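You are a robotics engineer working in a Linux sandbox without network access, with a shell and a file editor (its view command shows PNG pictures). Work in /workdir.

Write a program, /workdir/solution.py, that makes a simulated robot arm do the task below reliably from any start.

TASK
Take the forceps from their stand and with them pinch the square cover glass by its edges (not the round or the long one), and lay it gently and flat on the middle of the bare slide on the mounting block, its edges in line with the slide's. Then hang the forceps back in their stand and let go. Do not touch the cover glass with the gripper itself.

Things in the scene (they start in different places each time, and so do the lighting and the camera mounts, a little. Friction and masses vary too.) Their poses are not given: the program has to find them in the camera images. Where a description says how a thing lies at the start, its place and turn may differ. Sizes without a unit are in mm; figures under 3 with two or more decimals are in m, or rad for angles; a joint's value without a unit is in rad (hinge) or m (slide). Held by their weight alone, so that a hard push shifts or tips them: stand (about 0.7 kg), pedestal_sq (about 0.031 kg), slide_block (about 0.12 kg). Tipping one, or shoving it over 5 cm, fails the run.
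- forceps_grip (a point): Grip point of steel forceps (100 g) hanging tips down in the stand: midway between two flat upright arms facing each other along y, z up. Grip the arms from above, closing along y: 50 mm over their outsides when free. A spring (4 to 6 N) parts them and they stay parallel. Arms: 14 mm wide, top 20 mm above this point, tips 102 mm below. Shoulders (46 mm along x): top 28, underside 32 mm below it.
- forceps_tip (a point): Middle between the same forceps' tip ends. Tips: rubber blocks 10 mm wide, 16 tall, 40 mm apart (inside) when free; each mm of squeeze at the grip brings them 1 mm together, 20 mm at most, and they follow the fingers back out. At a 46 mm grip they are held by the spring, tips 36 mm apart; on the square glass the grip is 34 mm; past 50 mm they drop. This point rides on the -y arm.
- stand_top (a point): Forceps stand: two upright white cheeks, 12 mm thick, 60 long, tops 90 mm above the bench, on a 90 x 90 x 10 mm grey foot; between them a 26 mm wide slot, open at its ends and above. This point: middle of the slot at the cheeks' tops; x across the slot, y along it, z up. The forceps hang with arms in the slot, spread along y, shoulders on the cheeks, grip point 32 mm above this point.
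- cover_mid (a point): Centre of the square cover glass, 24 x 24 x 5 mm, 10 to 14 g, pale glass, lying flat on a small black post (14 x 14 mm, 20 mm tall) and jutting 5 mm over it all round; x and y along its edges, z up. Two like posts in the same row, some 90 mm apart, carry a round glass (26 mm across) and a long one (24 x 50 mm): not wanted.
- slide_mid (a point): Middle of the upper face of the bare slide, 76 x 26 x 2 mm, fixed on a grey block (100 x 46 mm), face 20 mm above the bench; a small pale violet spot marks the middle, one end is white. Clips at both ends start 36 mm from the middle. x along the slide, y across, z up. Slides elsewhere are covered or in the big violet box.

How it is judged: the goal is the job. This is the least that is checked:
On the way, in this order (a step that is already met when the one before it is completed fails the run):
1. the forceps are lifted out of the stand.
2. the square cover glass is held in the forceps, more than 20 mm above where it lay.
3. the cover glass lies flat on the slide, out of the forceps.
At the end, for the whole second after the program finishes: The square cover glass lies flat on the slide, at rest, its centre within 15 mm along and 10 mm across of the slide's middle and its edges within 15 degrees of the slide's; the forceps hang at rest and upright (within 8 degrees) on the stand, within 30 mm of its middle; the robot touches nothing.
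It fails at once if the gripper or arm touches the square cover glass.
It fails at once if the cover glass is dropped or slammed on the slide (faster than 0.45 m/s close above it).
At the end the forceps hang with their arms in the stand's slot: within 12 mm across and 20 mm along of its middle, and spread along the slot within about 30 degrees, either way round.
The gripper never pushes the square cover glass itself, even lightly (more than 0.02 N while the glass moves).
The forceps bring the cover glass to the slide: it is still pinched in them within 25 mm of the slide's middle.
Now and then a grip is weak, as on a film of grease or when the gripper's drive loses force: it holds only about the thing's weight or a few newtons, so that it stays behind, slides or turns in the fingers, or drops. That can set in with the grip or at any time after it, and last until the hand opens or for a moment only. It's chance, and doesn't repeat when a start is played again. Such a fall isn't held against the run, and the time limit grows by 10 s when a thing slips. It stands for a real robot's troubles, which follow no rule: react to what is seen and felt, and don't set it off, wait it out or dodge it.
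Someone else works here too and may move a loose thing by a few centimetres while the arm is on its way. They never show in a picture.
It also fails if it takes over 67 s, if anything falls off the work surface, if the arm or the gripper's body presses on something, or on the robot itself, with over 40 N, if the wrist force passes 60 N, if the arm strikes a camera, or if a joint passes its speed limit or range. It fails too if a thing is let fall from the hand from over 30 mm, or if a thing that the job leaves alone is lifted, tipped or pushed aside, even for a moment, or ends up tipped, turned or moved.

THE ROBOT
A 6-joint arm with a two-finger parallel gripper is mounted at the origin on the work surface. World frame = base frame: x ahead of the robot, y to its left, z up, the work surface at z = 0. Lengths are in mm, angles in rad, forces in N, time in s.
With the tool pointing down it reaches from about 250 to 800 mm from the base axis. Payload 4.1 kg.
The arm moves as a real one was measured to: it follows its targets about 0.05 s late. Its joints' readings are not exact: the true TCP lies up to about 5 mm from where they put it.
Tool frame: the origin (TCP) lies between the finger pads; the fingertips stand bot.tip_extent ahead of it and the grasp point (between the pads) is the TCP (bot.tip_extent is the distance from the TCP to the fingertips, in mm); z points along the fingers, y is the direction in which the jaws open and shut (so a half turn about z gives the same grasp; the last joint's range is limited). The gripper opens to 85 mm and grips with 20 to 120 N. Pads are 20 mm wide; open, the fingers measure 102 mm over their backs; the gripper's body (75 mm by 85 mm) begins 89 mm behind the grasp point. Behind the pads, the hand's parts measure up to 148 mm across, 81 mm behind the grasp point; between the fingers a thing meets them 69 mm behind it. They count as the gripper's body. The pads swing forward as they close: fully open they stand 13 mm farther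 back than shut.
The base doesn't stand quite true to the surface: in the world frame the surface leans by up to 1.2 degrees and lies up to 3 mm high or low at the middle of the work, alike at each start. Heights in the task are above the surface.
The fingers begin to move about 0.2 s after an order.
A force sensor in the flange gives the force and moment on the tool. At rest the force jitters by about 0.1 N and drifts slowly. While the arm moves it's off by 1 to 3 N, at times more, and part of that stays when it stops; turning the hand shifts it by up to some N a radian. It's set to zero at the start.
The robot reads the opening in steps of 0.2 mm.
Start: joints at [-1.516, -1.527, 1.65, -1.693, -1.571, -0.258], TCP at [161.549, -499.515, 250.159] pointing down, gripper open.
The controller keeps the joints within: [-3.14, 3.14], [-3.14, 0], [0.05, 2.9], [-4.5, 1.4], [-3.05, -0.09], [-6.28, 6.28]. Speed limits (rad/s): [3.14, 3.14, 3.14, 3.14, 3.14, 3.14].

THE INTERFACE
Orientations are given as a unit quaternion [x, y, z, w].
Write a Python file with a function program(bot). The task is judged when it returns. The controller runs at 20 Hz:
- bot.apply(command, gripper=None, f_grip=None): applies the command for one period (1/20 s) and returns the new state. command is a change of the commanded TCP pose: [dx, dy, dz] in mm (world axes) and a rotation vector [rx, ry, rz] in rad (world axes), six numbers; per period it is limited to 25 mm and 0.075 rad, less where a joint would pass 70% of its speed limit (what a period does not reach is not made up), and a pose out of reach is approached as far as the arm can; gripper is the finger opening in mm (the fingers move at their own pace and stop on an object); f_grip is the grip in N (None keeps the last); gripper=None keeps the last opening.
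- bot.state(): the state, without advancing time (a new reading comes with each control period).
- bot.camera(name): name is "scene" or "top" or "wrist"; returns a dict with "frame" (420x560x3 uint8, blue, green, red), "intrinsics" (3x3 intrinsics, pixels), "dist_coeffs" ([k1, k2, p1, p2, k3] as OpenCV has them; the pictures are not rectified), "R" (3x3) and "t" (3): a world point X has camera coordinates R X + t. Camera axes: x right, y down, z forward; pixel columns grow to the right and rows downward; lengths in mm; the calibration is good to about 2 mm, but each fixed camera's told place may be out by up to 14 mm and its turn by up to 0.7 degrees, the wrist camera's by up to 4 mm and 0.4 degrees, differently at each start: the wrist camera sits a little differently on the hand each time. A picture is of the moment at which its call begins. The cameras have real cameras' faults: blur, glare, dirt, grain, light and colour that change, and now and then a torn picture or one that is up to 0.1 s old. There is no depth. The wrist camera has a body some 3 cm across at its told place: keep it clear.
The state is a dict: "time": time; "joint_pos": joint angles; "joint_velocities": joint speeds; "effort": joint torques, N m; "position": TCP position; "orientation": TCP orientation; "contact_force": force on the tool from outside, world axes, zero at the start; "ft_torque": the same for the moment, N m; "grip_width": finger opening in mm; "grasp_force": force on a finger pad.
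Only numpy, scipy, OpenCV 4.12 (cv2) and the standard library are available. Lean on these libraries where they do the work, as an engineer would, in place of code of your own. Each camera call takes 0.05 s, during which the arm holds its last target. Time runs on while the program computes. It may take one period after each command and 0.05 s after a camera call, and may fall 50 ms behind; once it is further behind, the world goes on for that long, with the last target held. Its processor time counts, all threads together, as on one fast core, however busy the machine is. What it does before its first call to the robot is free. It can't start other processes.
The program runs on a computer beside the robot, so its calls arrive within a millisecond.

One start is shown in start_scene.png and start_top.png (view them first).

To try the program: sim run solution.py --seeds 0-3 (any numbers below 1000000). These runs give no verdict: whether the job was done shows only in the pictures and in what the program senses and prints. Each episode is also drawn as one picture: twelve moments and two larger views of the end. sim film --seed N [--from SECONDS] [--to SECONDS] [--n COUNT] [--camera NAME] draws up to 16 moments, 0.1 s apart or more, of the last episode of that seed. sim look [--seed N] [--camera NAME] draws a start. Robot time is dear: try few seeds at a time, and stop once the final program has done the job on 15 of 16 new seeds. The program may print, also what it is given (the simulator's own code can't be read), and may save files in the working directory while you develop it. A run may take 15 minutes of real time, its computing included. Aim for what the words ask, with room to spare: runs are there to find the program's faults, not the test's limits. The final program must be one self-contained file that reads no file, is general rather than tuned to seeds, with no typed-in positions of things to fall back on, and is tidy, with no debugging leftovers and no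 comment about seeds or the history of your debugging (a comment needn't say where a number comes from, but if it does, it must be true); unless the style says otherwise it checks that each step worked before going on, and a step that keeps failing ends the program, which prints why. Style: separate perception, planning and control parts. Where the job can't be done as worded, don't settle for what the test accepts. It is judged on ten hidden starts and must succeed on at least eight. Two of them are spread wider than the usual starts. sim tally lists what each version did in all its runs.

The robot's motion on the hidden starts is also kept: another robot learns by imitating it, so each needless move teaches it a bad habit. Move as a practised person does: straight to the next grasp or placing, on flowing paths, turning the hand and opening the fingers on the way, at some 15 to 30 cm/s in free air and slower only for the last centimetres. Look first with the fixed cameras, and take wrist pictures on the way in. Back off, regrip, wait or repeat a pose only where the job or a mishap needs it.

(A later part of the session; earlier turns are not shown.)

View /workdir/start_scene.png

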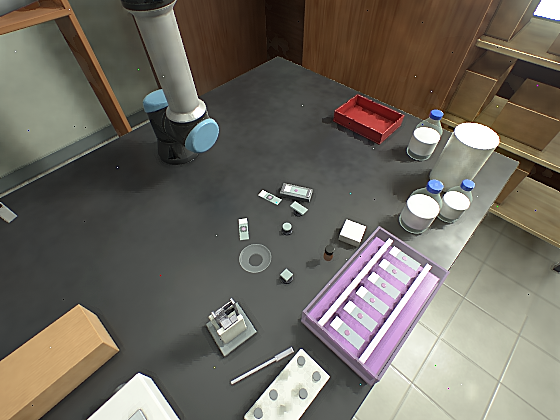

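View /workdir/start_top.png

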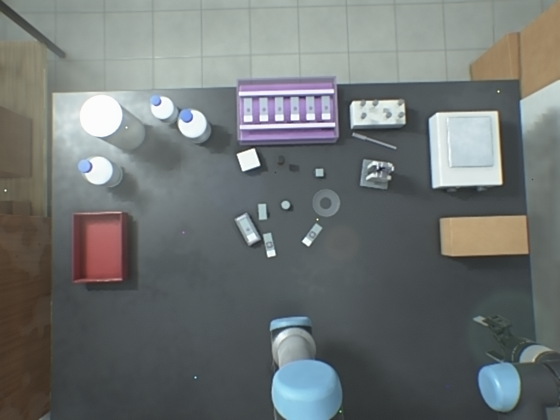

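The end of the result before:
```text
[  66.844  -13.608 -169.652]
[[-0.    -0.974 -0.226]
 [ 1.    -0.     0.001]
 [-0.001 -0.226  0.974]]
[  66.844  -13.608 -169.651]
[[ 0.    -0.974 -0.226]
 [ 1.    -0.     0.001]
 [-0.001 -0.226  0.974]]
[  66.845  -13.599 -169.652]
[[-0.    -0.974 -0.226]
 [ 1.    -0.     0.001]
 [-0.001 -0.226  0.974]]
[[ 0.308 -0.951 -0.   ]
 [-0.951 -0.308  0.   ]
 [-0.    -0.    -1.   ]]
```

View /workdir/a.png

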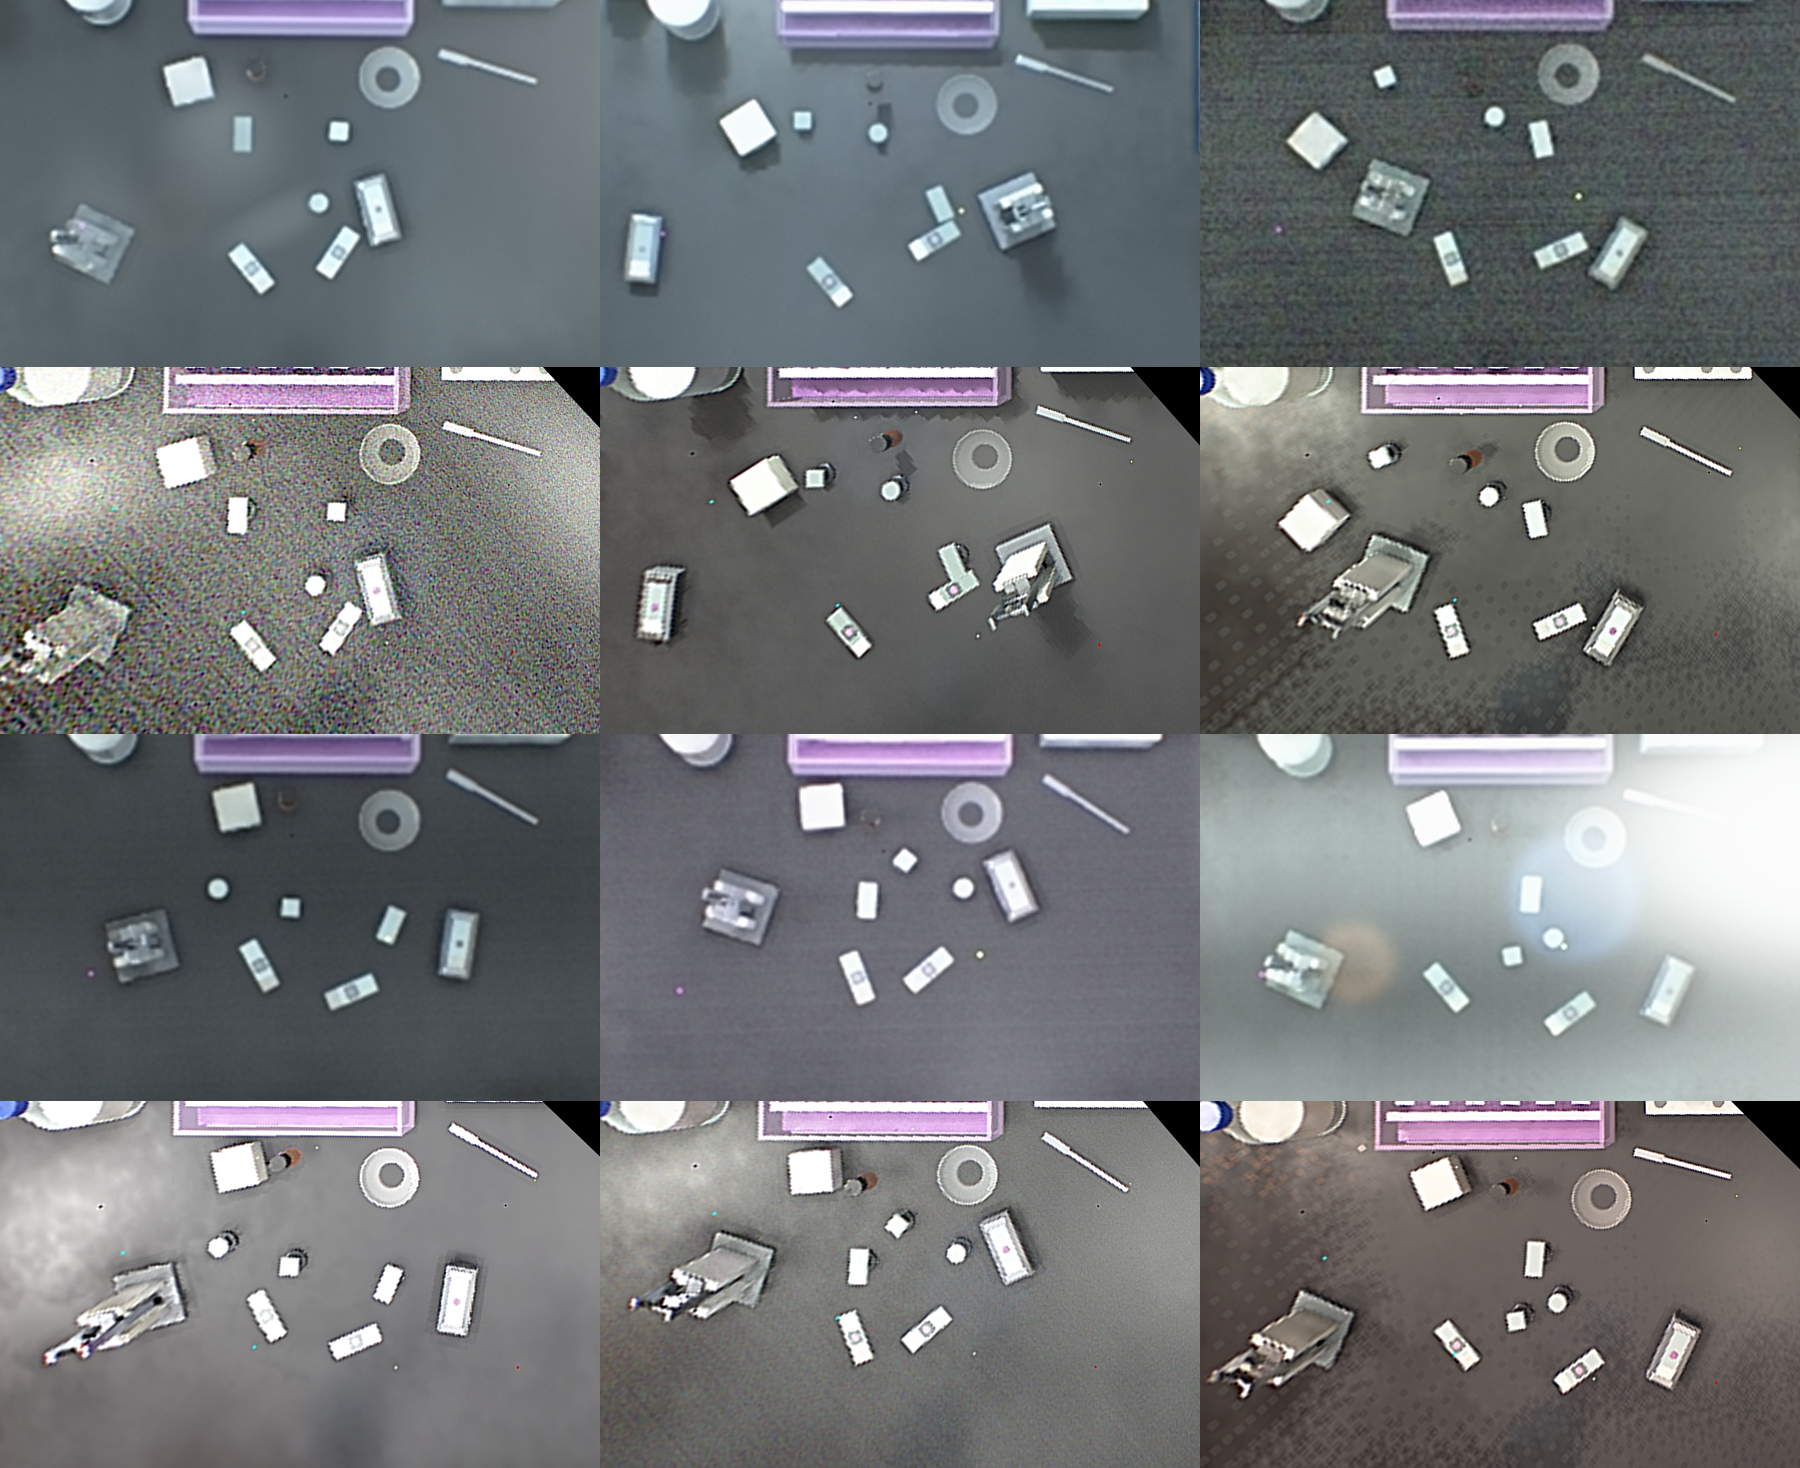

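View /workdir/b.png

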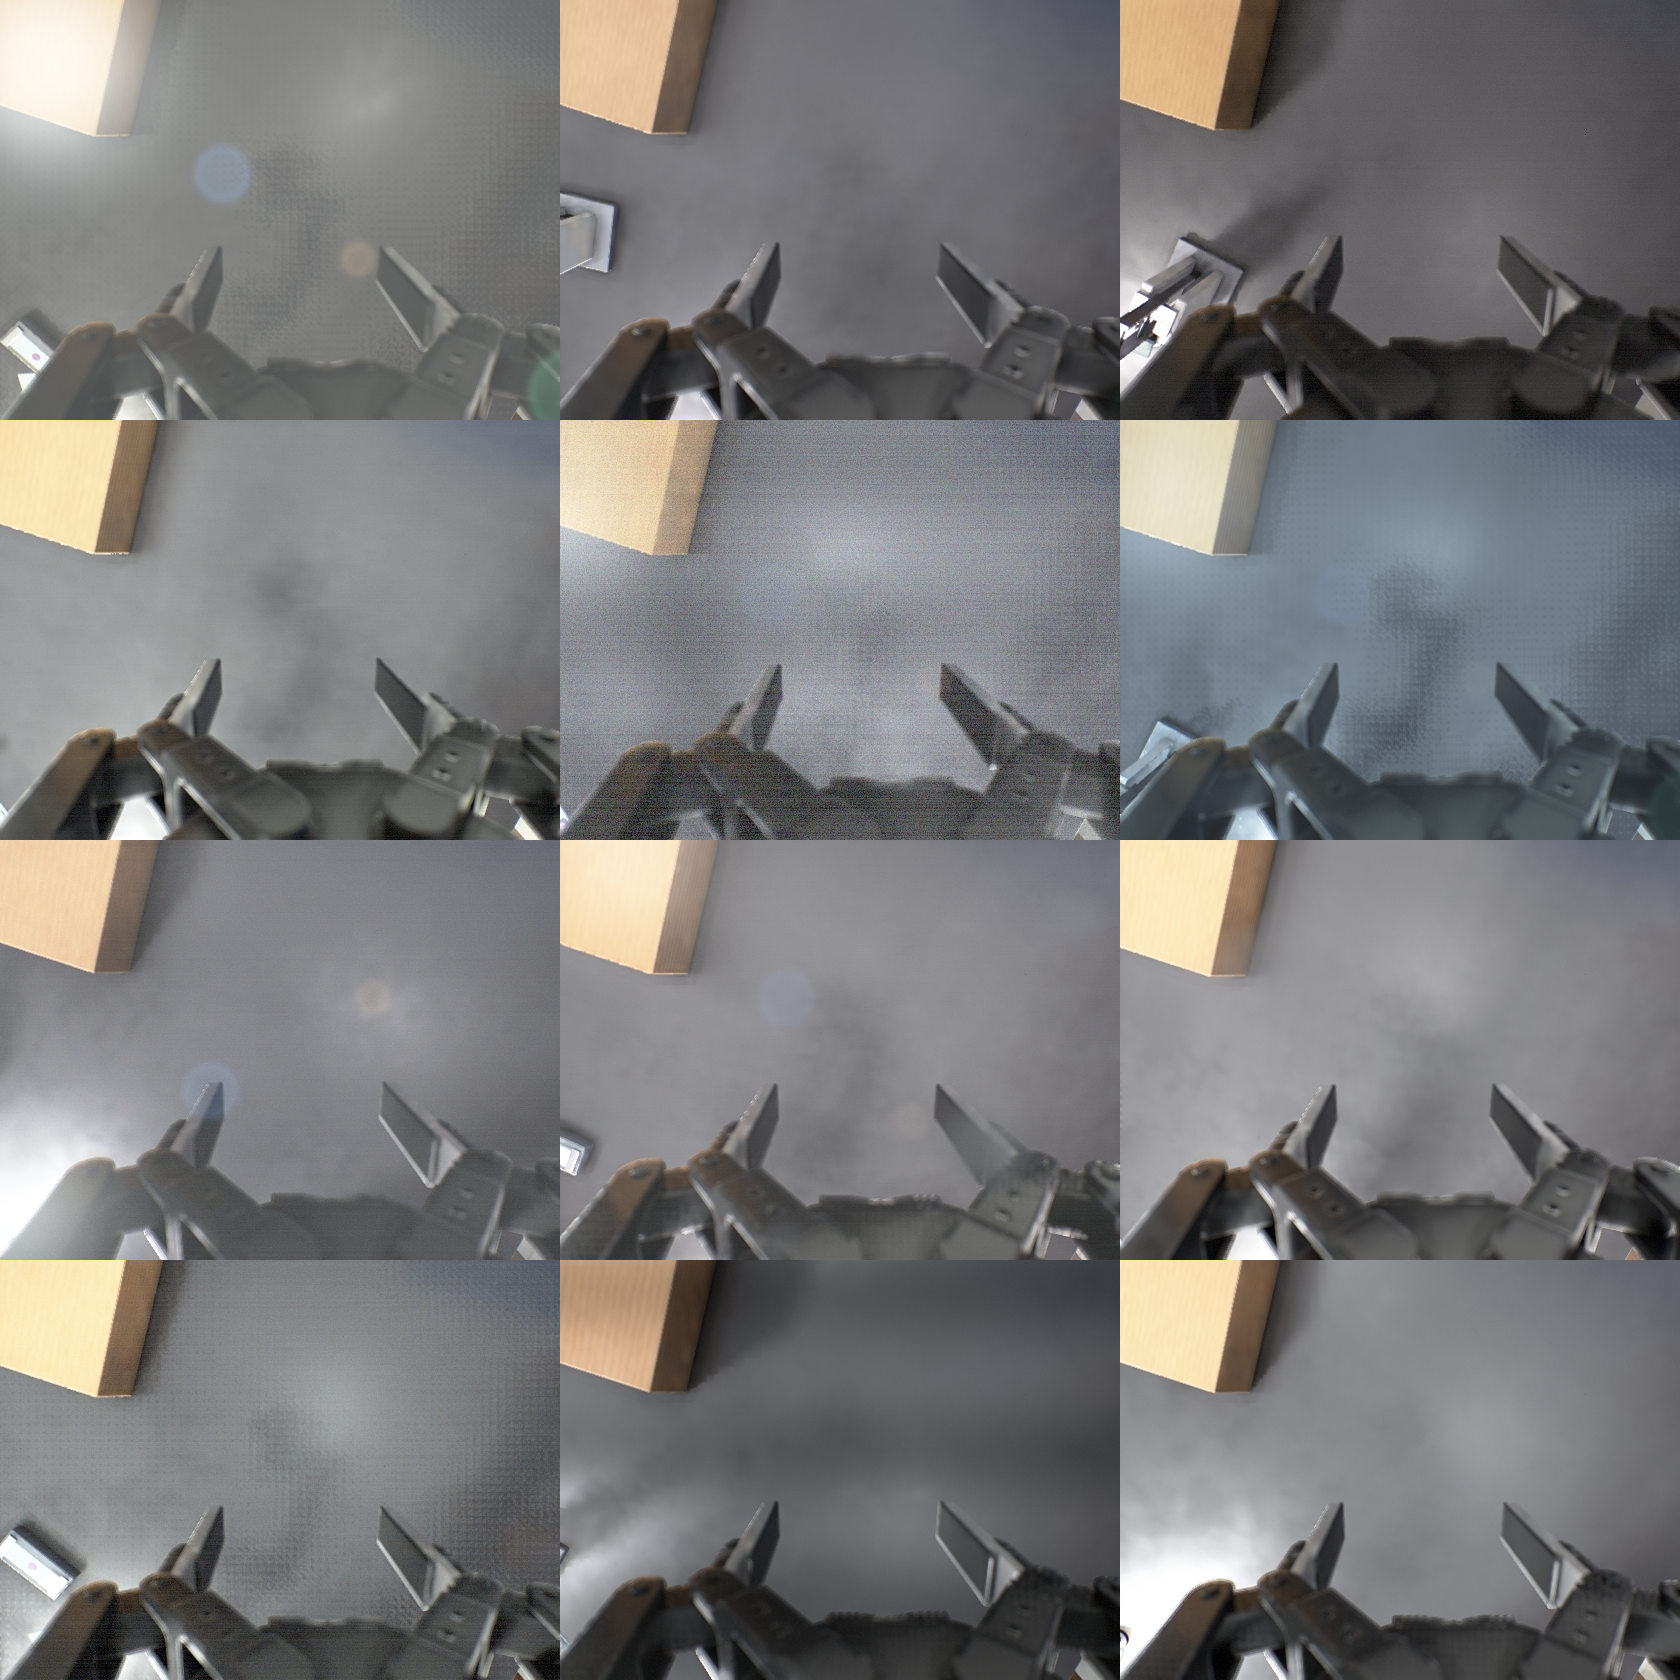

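```bash
cd /workdir; cat > ex.py <<'E'
import numpy as np, cv2, pickle, time, os
from scipy.spatial.transform import Rotation as Ro
def down(yaw): return Ro.from_euler('z',yaw)*Ro.from_quat([1,0,0,0])
class A:
    def __init__(s,bot):
        s.b=bot;st=bot.state();s.p=st['position'].copy();s.r=Ro.from_quat(st['orientation']);s.log=[];s.pics=[]
    def to(s,p,r,g=None):
        st=s.b.apply(np.r_[p-s.p,(r*s.r.inv()).as_rotvec()],gripper=g,f_grip=20);s.p=np.array(p,float);s.r=r;s.log.append((s.p,st));return st
    def move(s,p,yaw,v=250,g=None):
        p=np.array(p,float);p0=s.p;r0=s.r;w=(down(yaw)*r0.inv()).as_rotvec()
        n=int(max(np.linalg.norm(p-p0)/v*1.5,np.linalg.norm(w)*1.5/1.0,.3)*20)
        for i in range(1,n+1):
            u=i/n;u=u*u*(3-2*u);s.to(p0+(p-p0)*u,Ro.from_rotvec(w*u)*r0,g)
    def wait(s,n,g=None):
        for i in range(n): st=s.to(s.p,s.r,g)
        return st
    def pic(s,tag):
        s.wait(4);s.pics.append((tag,s.b.state(),s.b.camera('wrist')))
def program(bot):
    a=A(bot);t=bot.camera('top');c=-t['R'].T@t['t']
    k=0 if c[0]>460 else 1
    st,yaw,gl,sl=[((435,315),-.47,(603,-58),(486,-117)),((485,-175),.45,(620,145),(430,385))][k]
    a.move([*st,300],yaw);a.pic('s300')
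    for z in (240,200,165): a.move([*st,z],yaw);a.pic('s%d'%z)
    a.move([st[0]-60,st[1]+60,200],yaw);a.pic('soff')
    a.move([*gl,200],0);a.pic('g200');a.move([*gl,122],0);a.pic('g122');a.move([gl[0]-60,gl[1]-50,80],0);a.pic('g80')
    a.move([*sl,200],0.25 if k==0 else 0);a.pic('l200');a.move([*sl,122],0.25 if k==0 else 0);a.pic('l122')
    for w in (50,46,40,34,0):
        a.wait(14,w);a.pic('w%d'%w)
    pts=[[(330,-300),(560,-300),(500,60),(580,330),(320,200),(320,0)],[(330,-300),(560,-330),(500,60),(560,330),(320,200),(320,0)]][k]
    for p in pts:
        a.move([*a.p[:2],190],0,400);a.move([*p,190],0,400);a.move([*p,34],0,400);f0=a.wait(5)['contact_force'][2]
        for i in range(80):
            s=a.to(a.p-[0,0,.4],a.r)
            if s['contact_force'][2]-f0>3:break
        print(p,s['position'].round(2),a.p.round(2),[round(l[1]['contact_force'][2]-f0,2) for l in a.log[-5:]])
    pickle.dump((a.pics,a.log),open('/workdir/d/ex_%d.pkl'%k,'wb'))
E
sim run ex.py --seeds 0-1; cat > v2.py <<'E'
import pickle,cv2,numpy as np,sys
for k in (0,1):
    P,_=pickle.load(open('d/ex_%d.pkl'%k,'rb'))
    ims=[cv2.putText(p[2]['frame'].copy(),p[0],(5,20),0,.7,(0,0,255),2) for p in P]
    cv2.imwrite('ab'[k]+'.png',np.vstack([np.hstack(ims[i:i+3]) for i in range(0,12,3)]))
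E
python3 v2.py
```

View /workdir/a.png

View /workdir/b.png

```text
seed 0: ran (42.35 s)
  peaks (forces smoothed over 0.04 s; joint_speed as a share of its limit): {'wrist_N': 24.02, 'joint_speed': 0.47}
  printed:
    (330, -300) [ 330.   -300.     25.53] [ 330.  -300.    25.2] [np.float64(0.23), np.float64(0.46), np.float64(0.45), np.float64(0.56), np.float64(3.45)]
    (560, -300) [ 560.03 -300.06   21.31] [ 560.  -300.    20.8] [np.float64(0.35), np.float64(0.18), np.float64(0.55), np.float64(0.6), np.float64(10.28)]
    (500, 60) [500.06  59.98  22.58] [500.  60.  22.] [np.float64(0.46), np.float64(0.48), np.float64(0.15), np.float64(2.83), np.float64(18.2)]
    (580, 330) [580.02 330.01  21.16] [580.  330.   20.8] [np.float64(-0.49), np.float64(-0.24), np.float64(-0.43), np.float64(-0.4), np.float64(6.28)]
    (320, 200) [320.05 200.02  26.02] [320.  200.   25.6] [np.float64(-0.06), np.float64(0.17), np.float64(0.05), np.float64(0.28), np.float64(19.94)]
    (320, 0) [ 3.2001e+02 -1.0000e-02  2.6340e+01] [320.   0.  26.] [np.float64(0.37), np.float64(0.73), np.float64(0.47), np.float64(0.48), np.float64(9.47)]
seed 1: ran (41.8 s)
  peaks (forces smoothed over 0.04 s; joint_speed as a share of its limit): {'wrist_N': 23.97, 'joint_speed': 0.47}
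  printed:
    (330, -300) [ 330.   -300.01   25.54] [ 330.  -300.    25.2] [np.float64(0.48), np.float64(0.53), np.float64(0.61), np.float64(0.39), np.float64(3.88)]
    (560, -330) [ 560.03 -330.06   21.3 ] [ 560.  -330.    20.8] [np.float64(0.2), np.float64(0.36), np.float64(0.24), np.float64(-0.08), np.float64(8.24)]
    (500, 60) [500.06  59.98  22.58] [500.  60.  22.] [np.float64(0.19), np.float64(0.48), np.float64(0.12), np.float64(2.92), np.float64(18.09)]
    (560, 330) [560.01 330.    21.54] [560.  330.   21.2] [np.float64(0.19), np.float64(-0.1), np.float64(0.16), np.float64(0.06), np.float64(5.84)]
    (320, 200) [320.05 200.02  26.02] [320.  200.   25.6] [np.float64(0.05), np.float64(-0.1), np.float64(0.12), np.float64(0.0), np.float64(19.58)]
    (320, 0) [ 3.2001e+02 -1.0000e-02  2.6340e+01] [320.   0.  26.] [np.float64(-0.04), np.float64(0.22), np.float64(0.43), np.float64(0.15), np.float64(9.22)]
seed 0 drawn, picture: /workdir/pics/film_16_0.png
seed 1 drawn, picture: /workdir/pics/film_16_1.png
2 run
```

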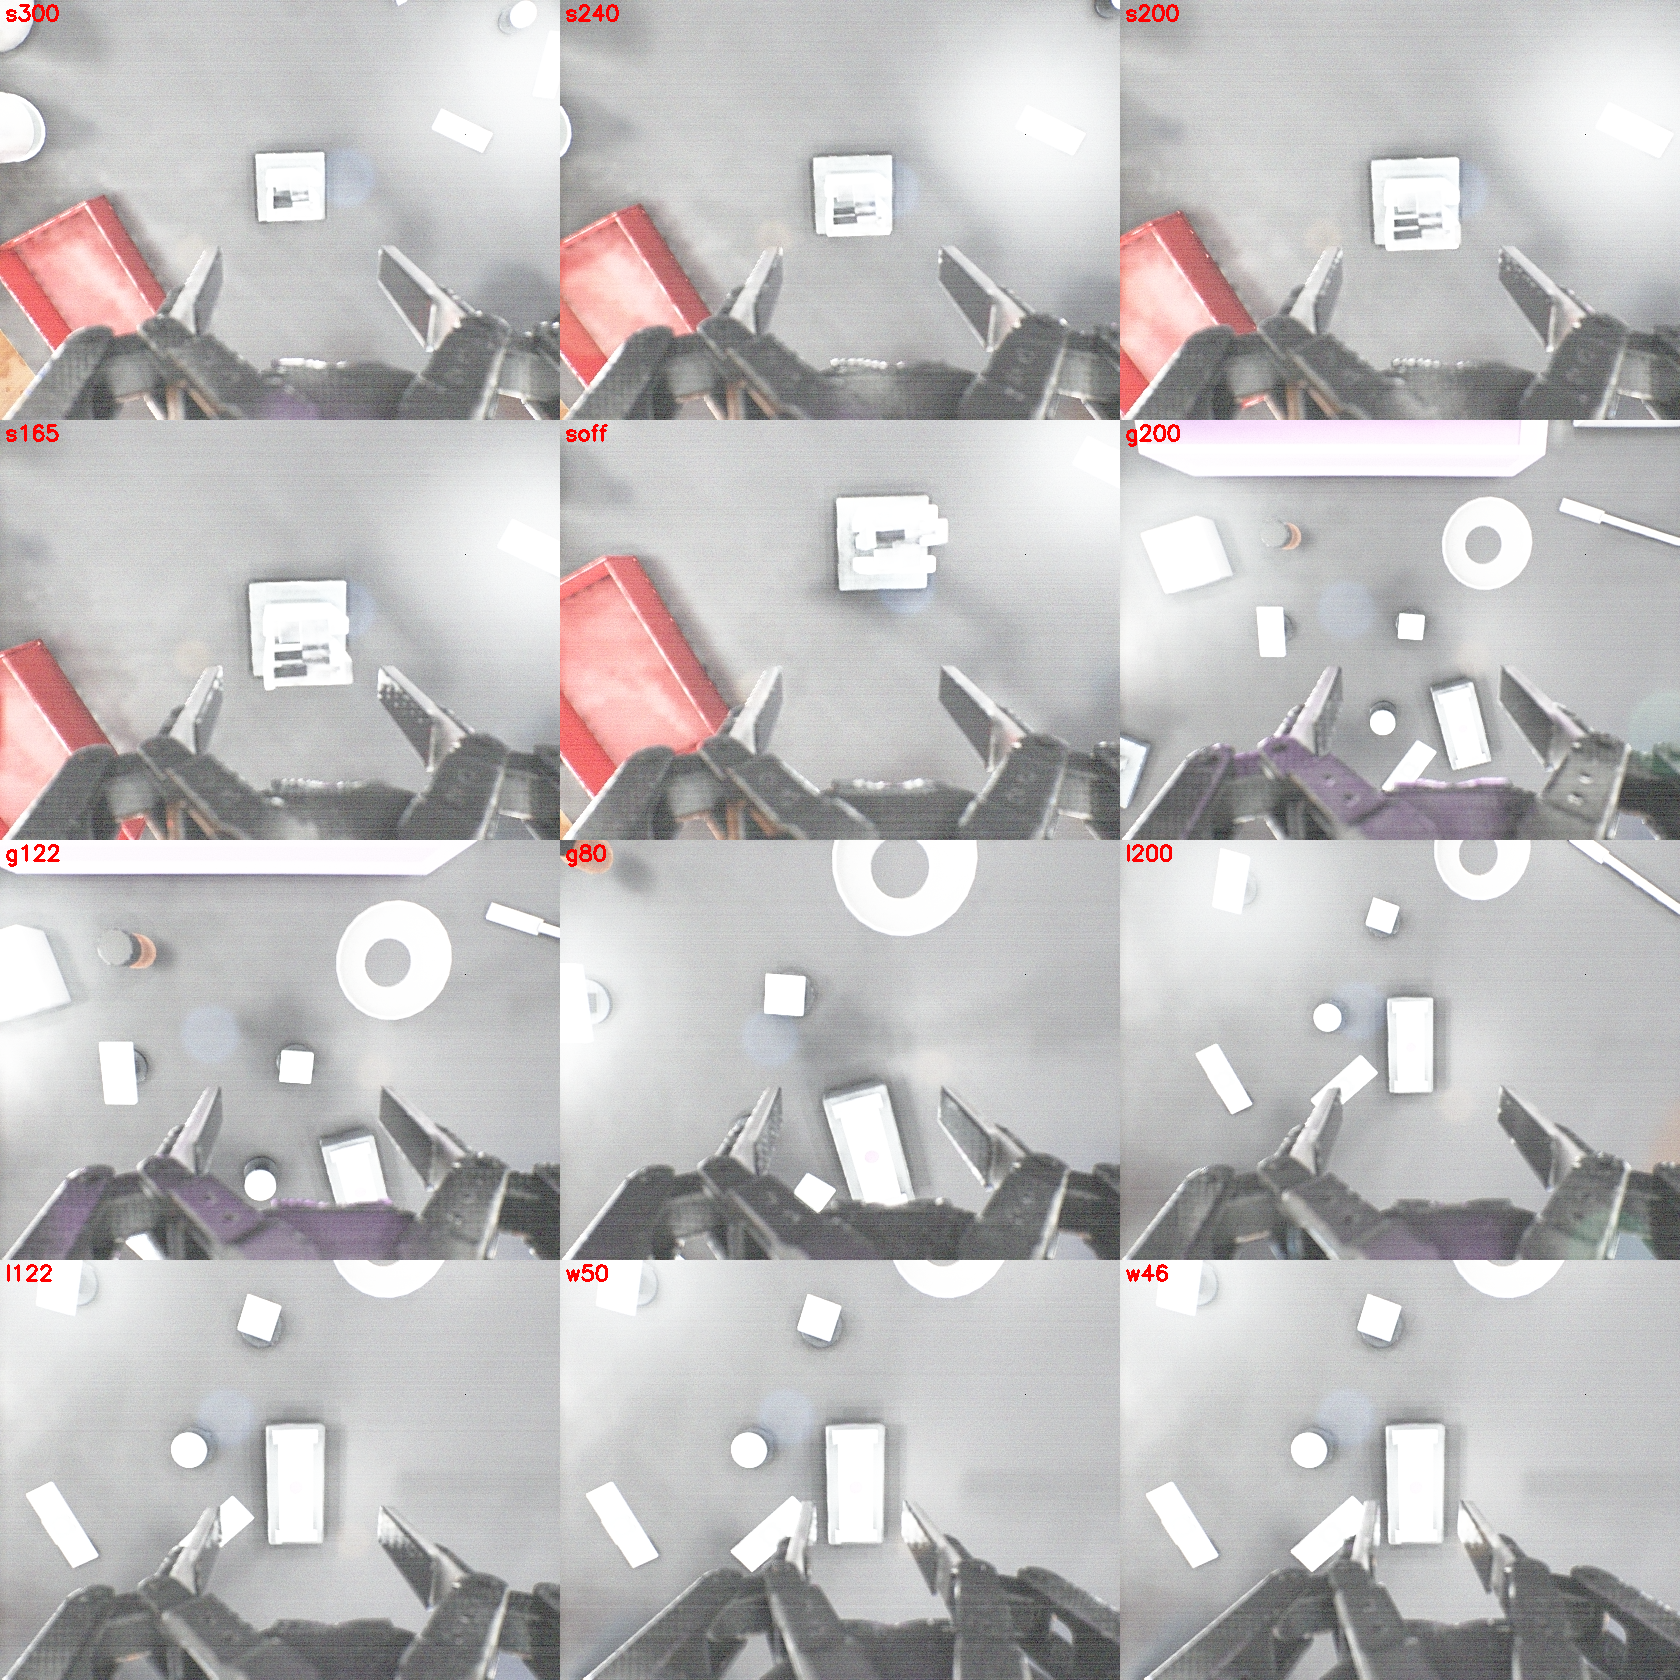

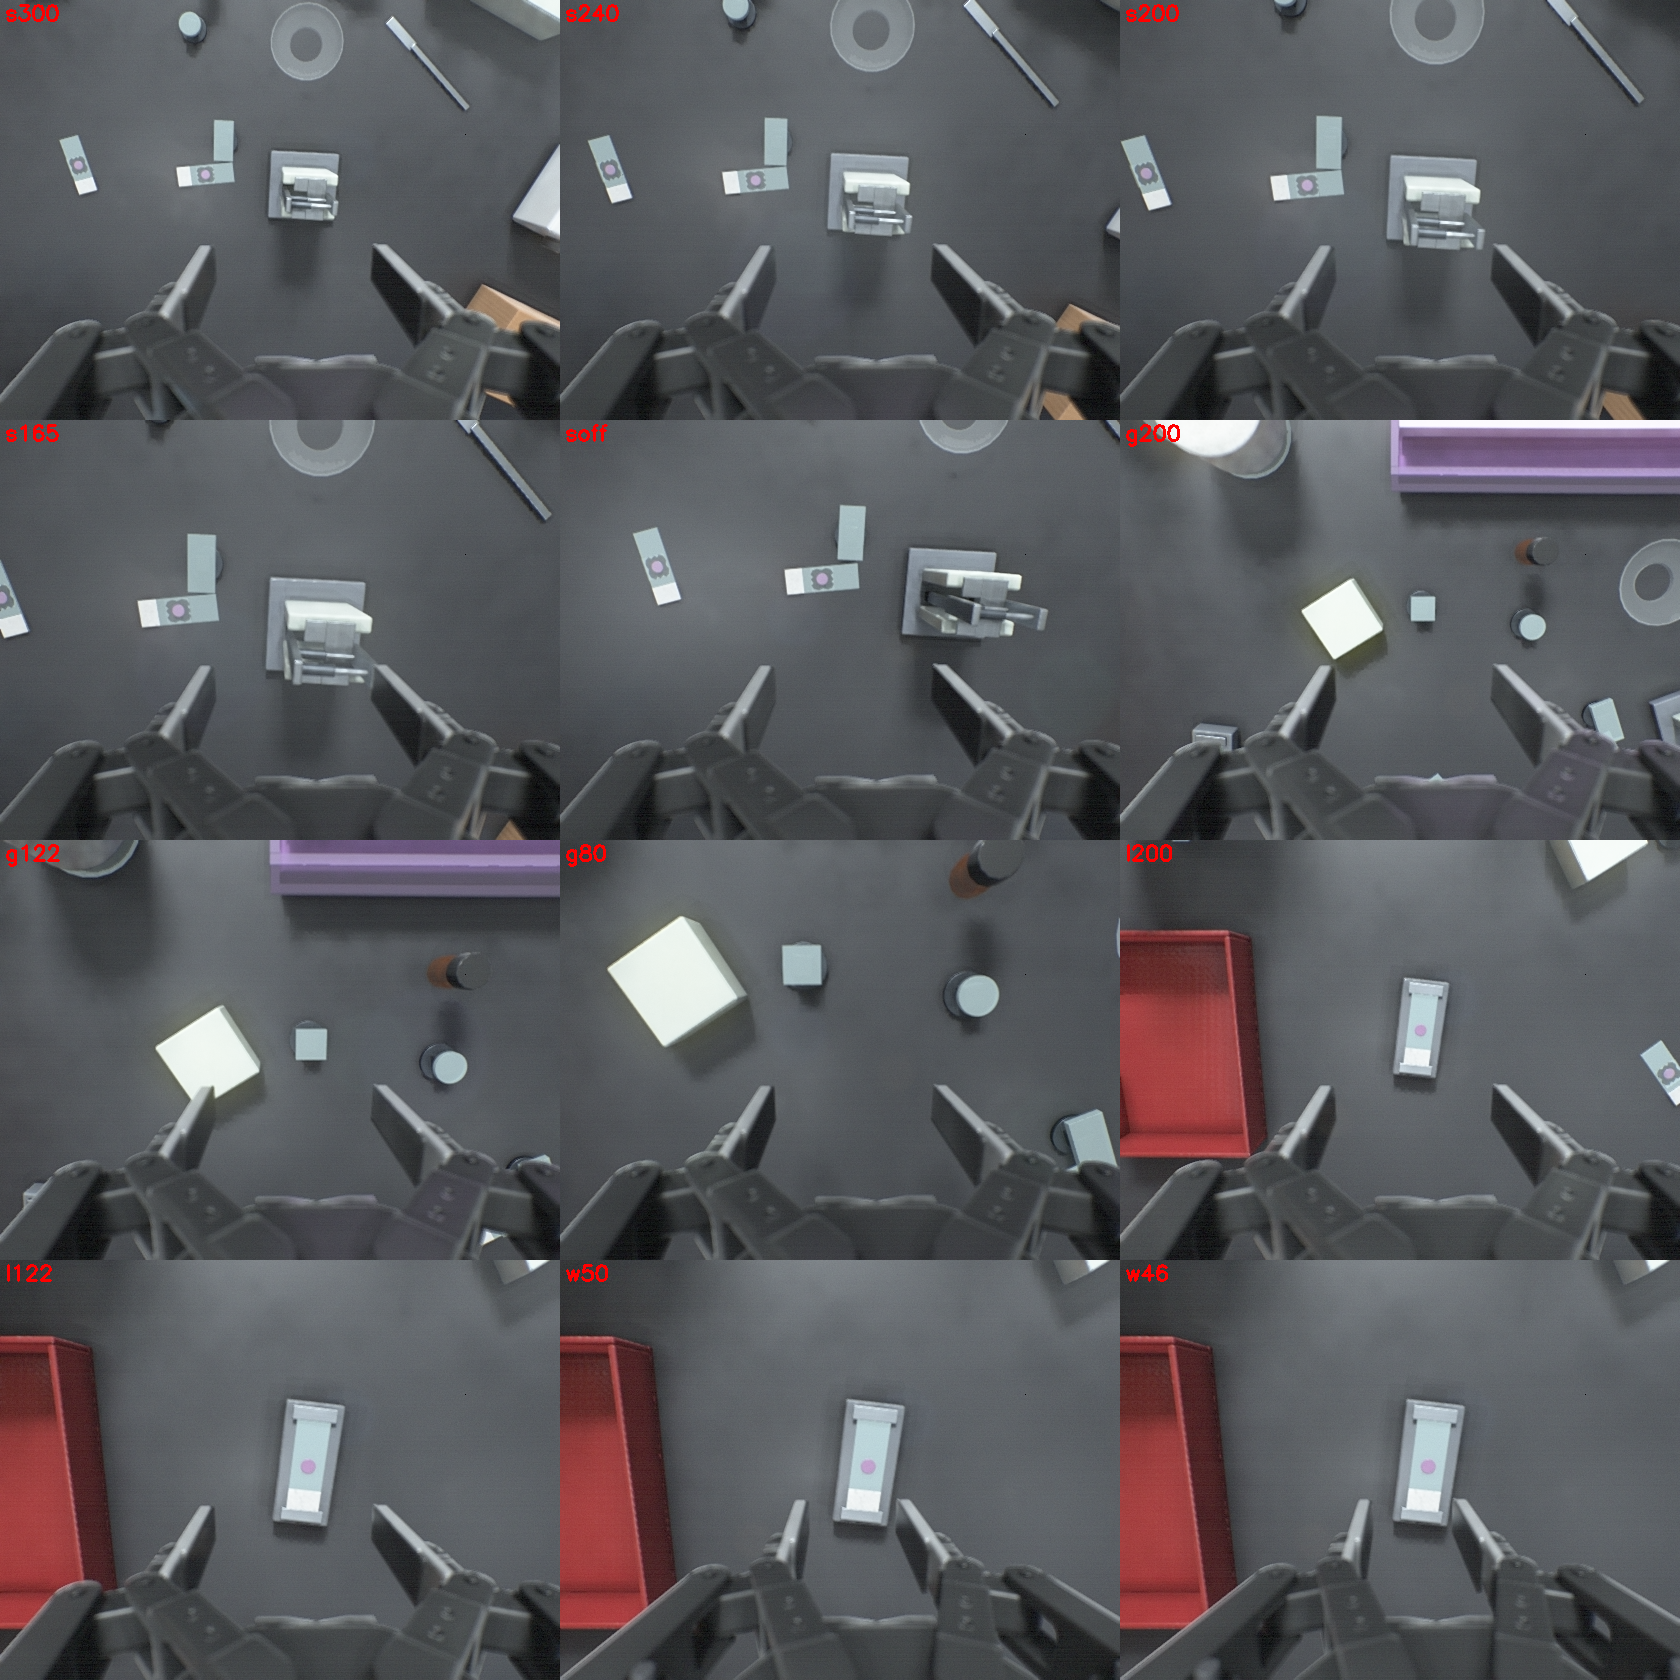

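```bash
cd /workdir; cat > v2.py <<'E'
import pickle,cv2,numpy as np,sys
rows=[]
for k in (0,1):
    P,L=pickle.load(open('d/ex_%d.pkl'%k,'rb'))
    f=lambda i,x,y:cv2.resize(P[i][2]['frame'][y:y+150,x:x+160],None,fx=4,fy=4,interpolation=cv2.INTER_CUBIC)
    rows.append(np.hstack([f(3,240,140),f(4,[250,335][k],[60,100][k]),f(-1,220,200)]))
    for p in P[10:]: print(p[0],p[1]['grip_width'],p[1]['grasp_force'])
cv2.imwrite('a.png',np.vstack(rows))
T=np.array([(330,-300,25.7),(560,-300,21.6),(500,60,22.95),(580,330,21.35),(320,200,26.35),(320,0,26.55),(560,-330,21.55),(560,330,21.75)])
A=np.c_[np.ones(8),T[:,0]-450,T[:,1]];c=np.linalg.lstsq(A,T[:,2]-19,rcond=None)[0];print(c,A@c-T[:,2]+19)
for p,s in L[:45:3]: print(round(s['time'],2),p.round(1),s['position'].round(1),s['contact_force'].round(1))
w=[(round(s['time'],2),round(s['grip_width'],1)) for p,s in L]
i=[j for j,a in enumerate(w) if a[1]<84][0];print(w[i-6:i+40])
E
python3 v2.py
```

View /workdir/a.png

```text
w50 50.094 0.0
w46 45.98 0.0
w40 39.93 0.0
w34 33.88 0.0
w0 0.0 0.0
w50 50.094 0.0
w46 45.98 0.0
w40 39.93 0.0
w34 33.88 0.0
w0 0.0 0.0
[ 4.78864906e+00 -1.92668704e-02  4.49932440e-04] [ 0.26569377 -0.06568641 -0.09769851  0.08243362  0.03332869 -0.25665779
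 -0.02918439  0.06777102]
0.1 [ 161.9 -499.2  250.2] [ 161.6 -499.4  250.2] [ 0.  -0.1  0.1]
0.25 [ 166.4 -494.6  250.9] [ 164.7 -496.3  250.6] [-0.1 -0.  -0.8]
0.4 [ 175.9 -485.1  252.4] [ 172.9 -488.1  251.8] [ 0.1 -0.2  0.7]
0.55 [ 189.7 -471.2  254.5] [ 185.5 -475.4  253.8] [0.4 1.1 0.5]
0.7 [ 207.2 -453.7  257.2] [ 202.1 -458.8  256.4] [ 0.5  0.2 -1.3]
0.85 [ 227.7 -433.1  260.4] [ 221.9 -439.   259.4] [ 0.1  0.3 -0.3]
1.0 [ 250.7 -410.1  263.9] [ 244.2 -416.6  262.9] [0.8 0.6 1. ]
1.15 [ 275.4 -385.3  267.7] [ 268.5 -392.3  266.6] [ 0.1  1.1 -1.6]
1.3 [ 301.3 -359.3  271.7] [ 294.1 -366.6  270.6] [0.8 2.3 1.5]
1.45 [ 327.7 -332.8  275.8] [ 320.4 -340.2  274.7] [ 2.8  3.7 -0.6]
1.6 [ 354.  -306.4  279.8] [ 346.8 -313.7  278.7] [ 0.8  4.8 -1.2]
1.75 [ 379.5 -280.8  283.7] [ 372.6 -287.8  282.7] [ 0.9  4.3 -0.7]
1.9 [ 403.7 -256.5  287.5] [ 397.3 -263.1  286.5] [1.9 4.7 0.9]
2.05 [ 425.9 -234.2  290.9] [ 420.1 -240.2  290. ] [1.2 5.1 0.1]
2.2 [ 445.5 -214.6  293.9] [ 440.4 -219.7  293.2] [ 1.9  6.  -1. ]
[(12.05, 85.4), (12.1, 85.4), (12.2, 85.4), (12.25, 85.4), (12.3, 85.4), (12.35, 85.4), (12.4, 79.4), (12.45, 72.1), (12.5, 64.6), (12.55, 57.1), (12.6, 50.6), (12.65, 50.1), (12.7, 50.1), (12.75, 50.1), (12.8, 50.1), (12.85, 50.1), (12.9, 50.1), (12.95, 50.1), (13.0, 50.1), (13.05, 50.1), (13.15, 50.1), (13.2, 50.1), (13.25, 50.1), (13.3, 50.1), (13.35, 46.2), (13.4, 46.0), (13.45, 46.0), (13.5, 46.0), (13.55, 46.0), (13.6, 46.0), (13.65, 46.0), (13.7, 46.0), (13.75, 46.0), (13.8, 46.0), (13.85, 46.0), (13.9, 46.0), (13.95, 46.0), (14.0, 46.0), (14.1, 46.0), (14.15, 46.0), (14.2, 46.0), (14.25, 46.0), (14.3, 40.7), (14.35, 39.9), (14.4, 39.9), (14.45, 39.9)]
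```

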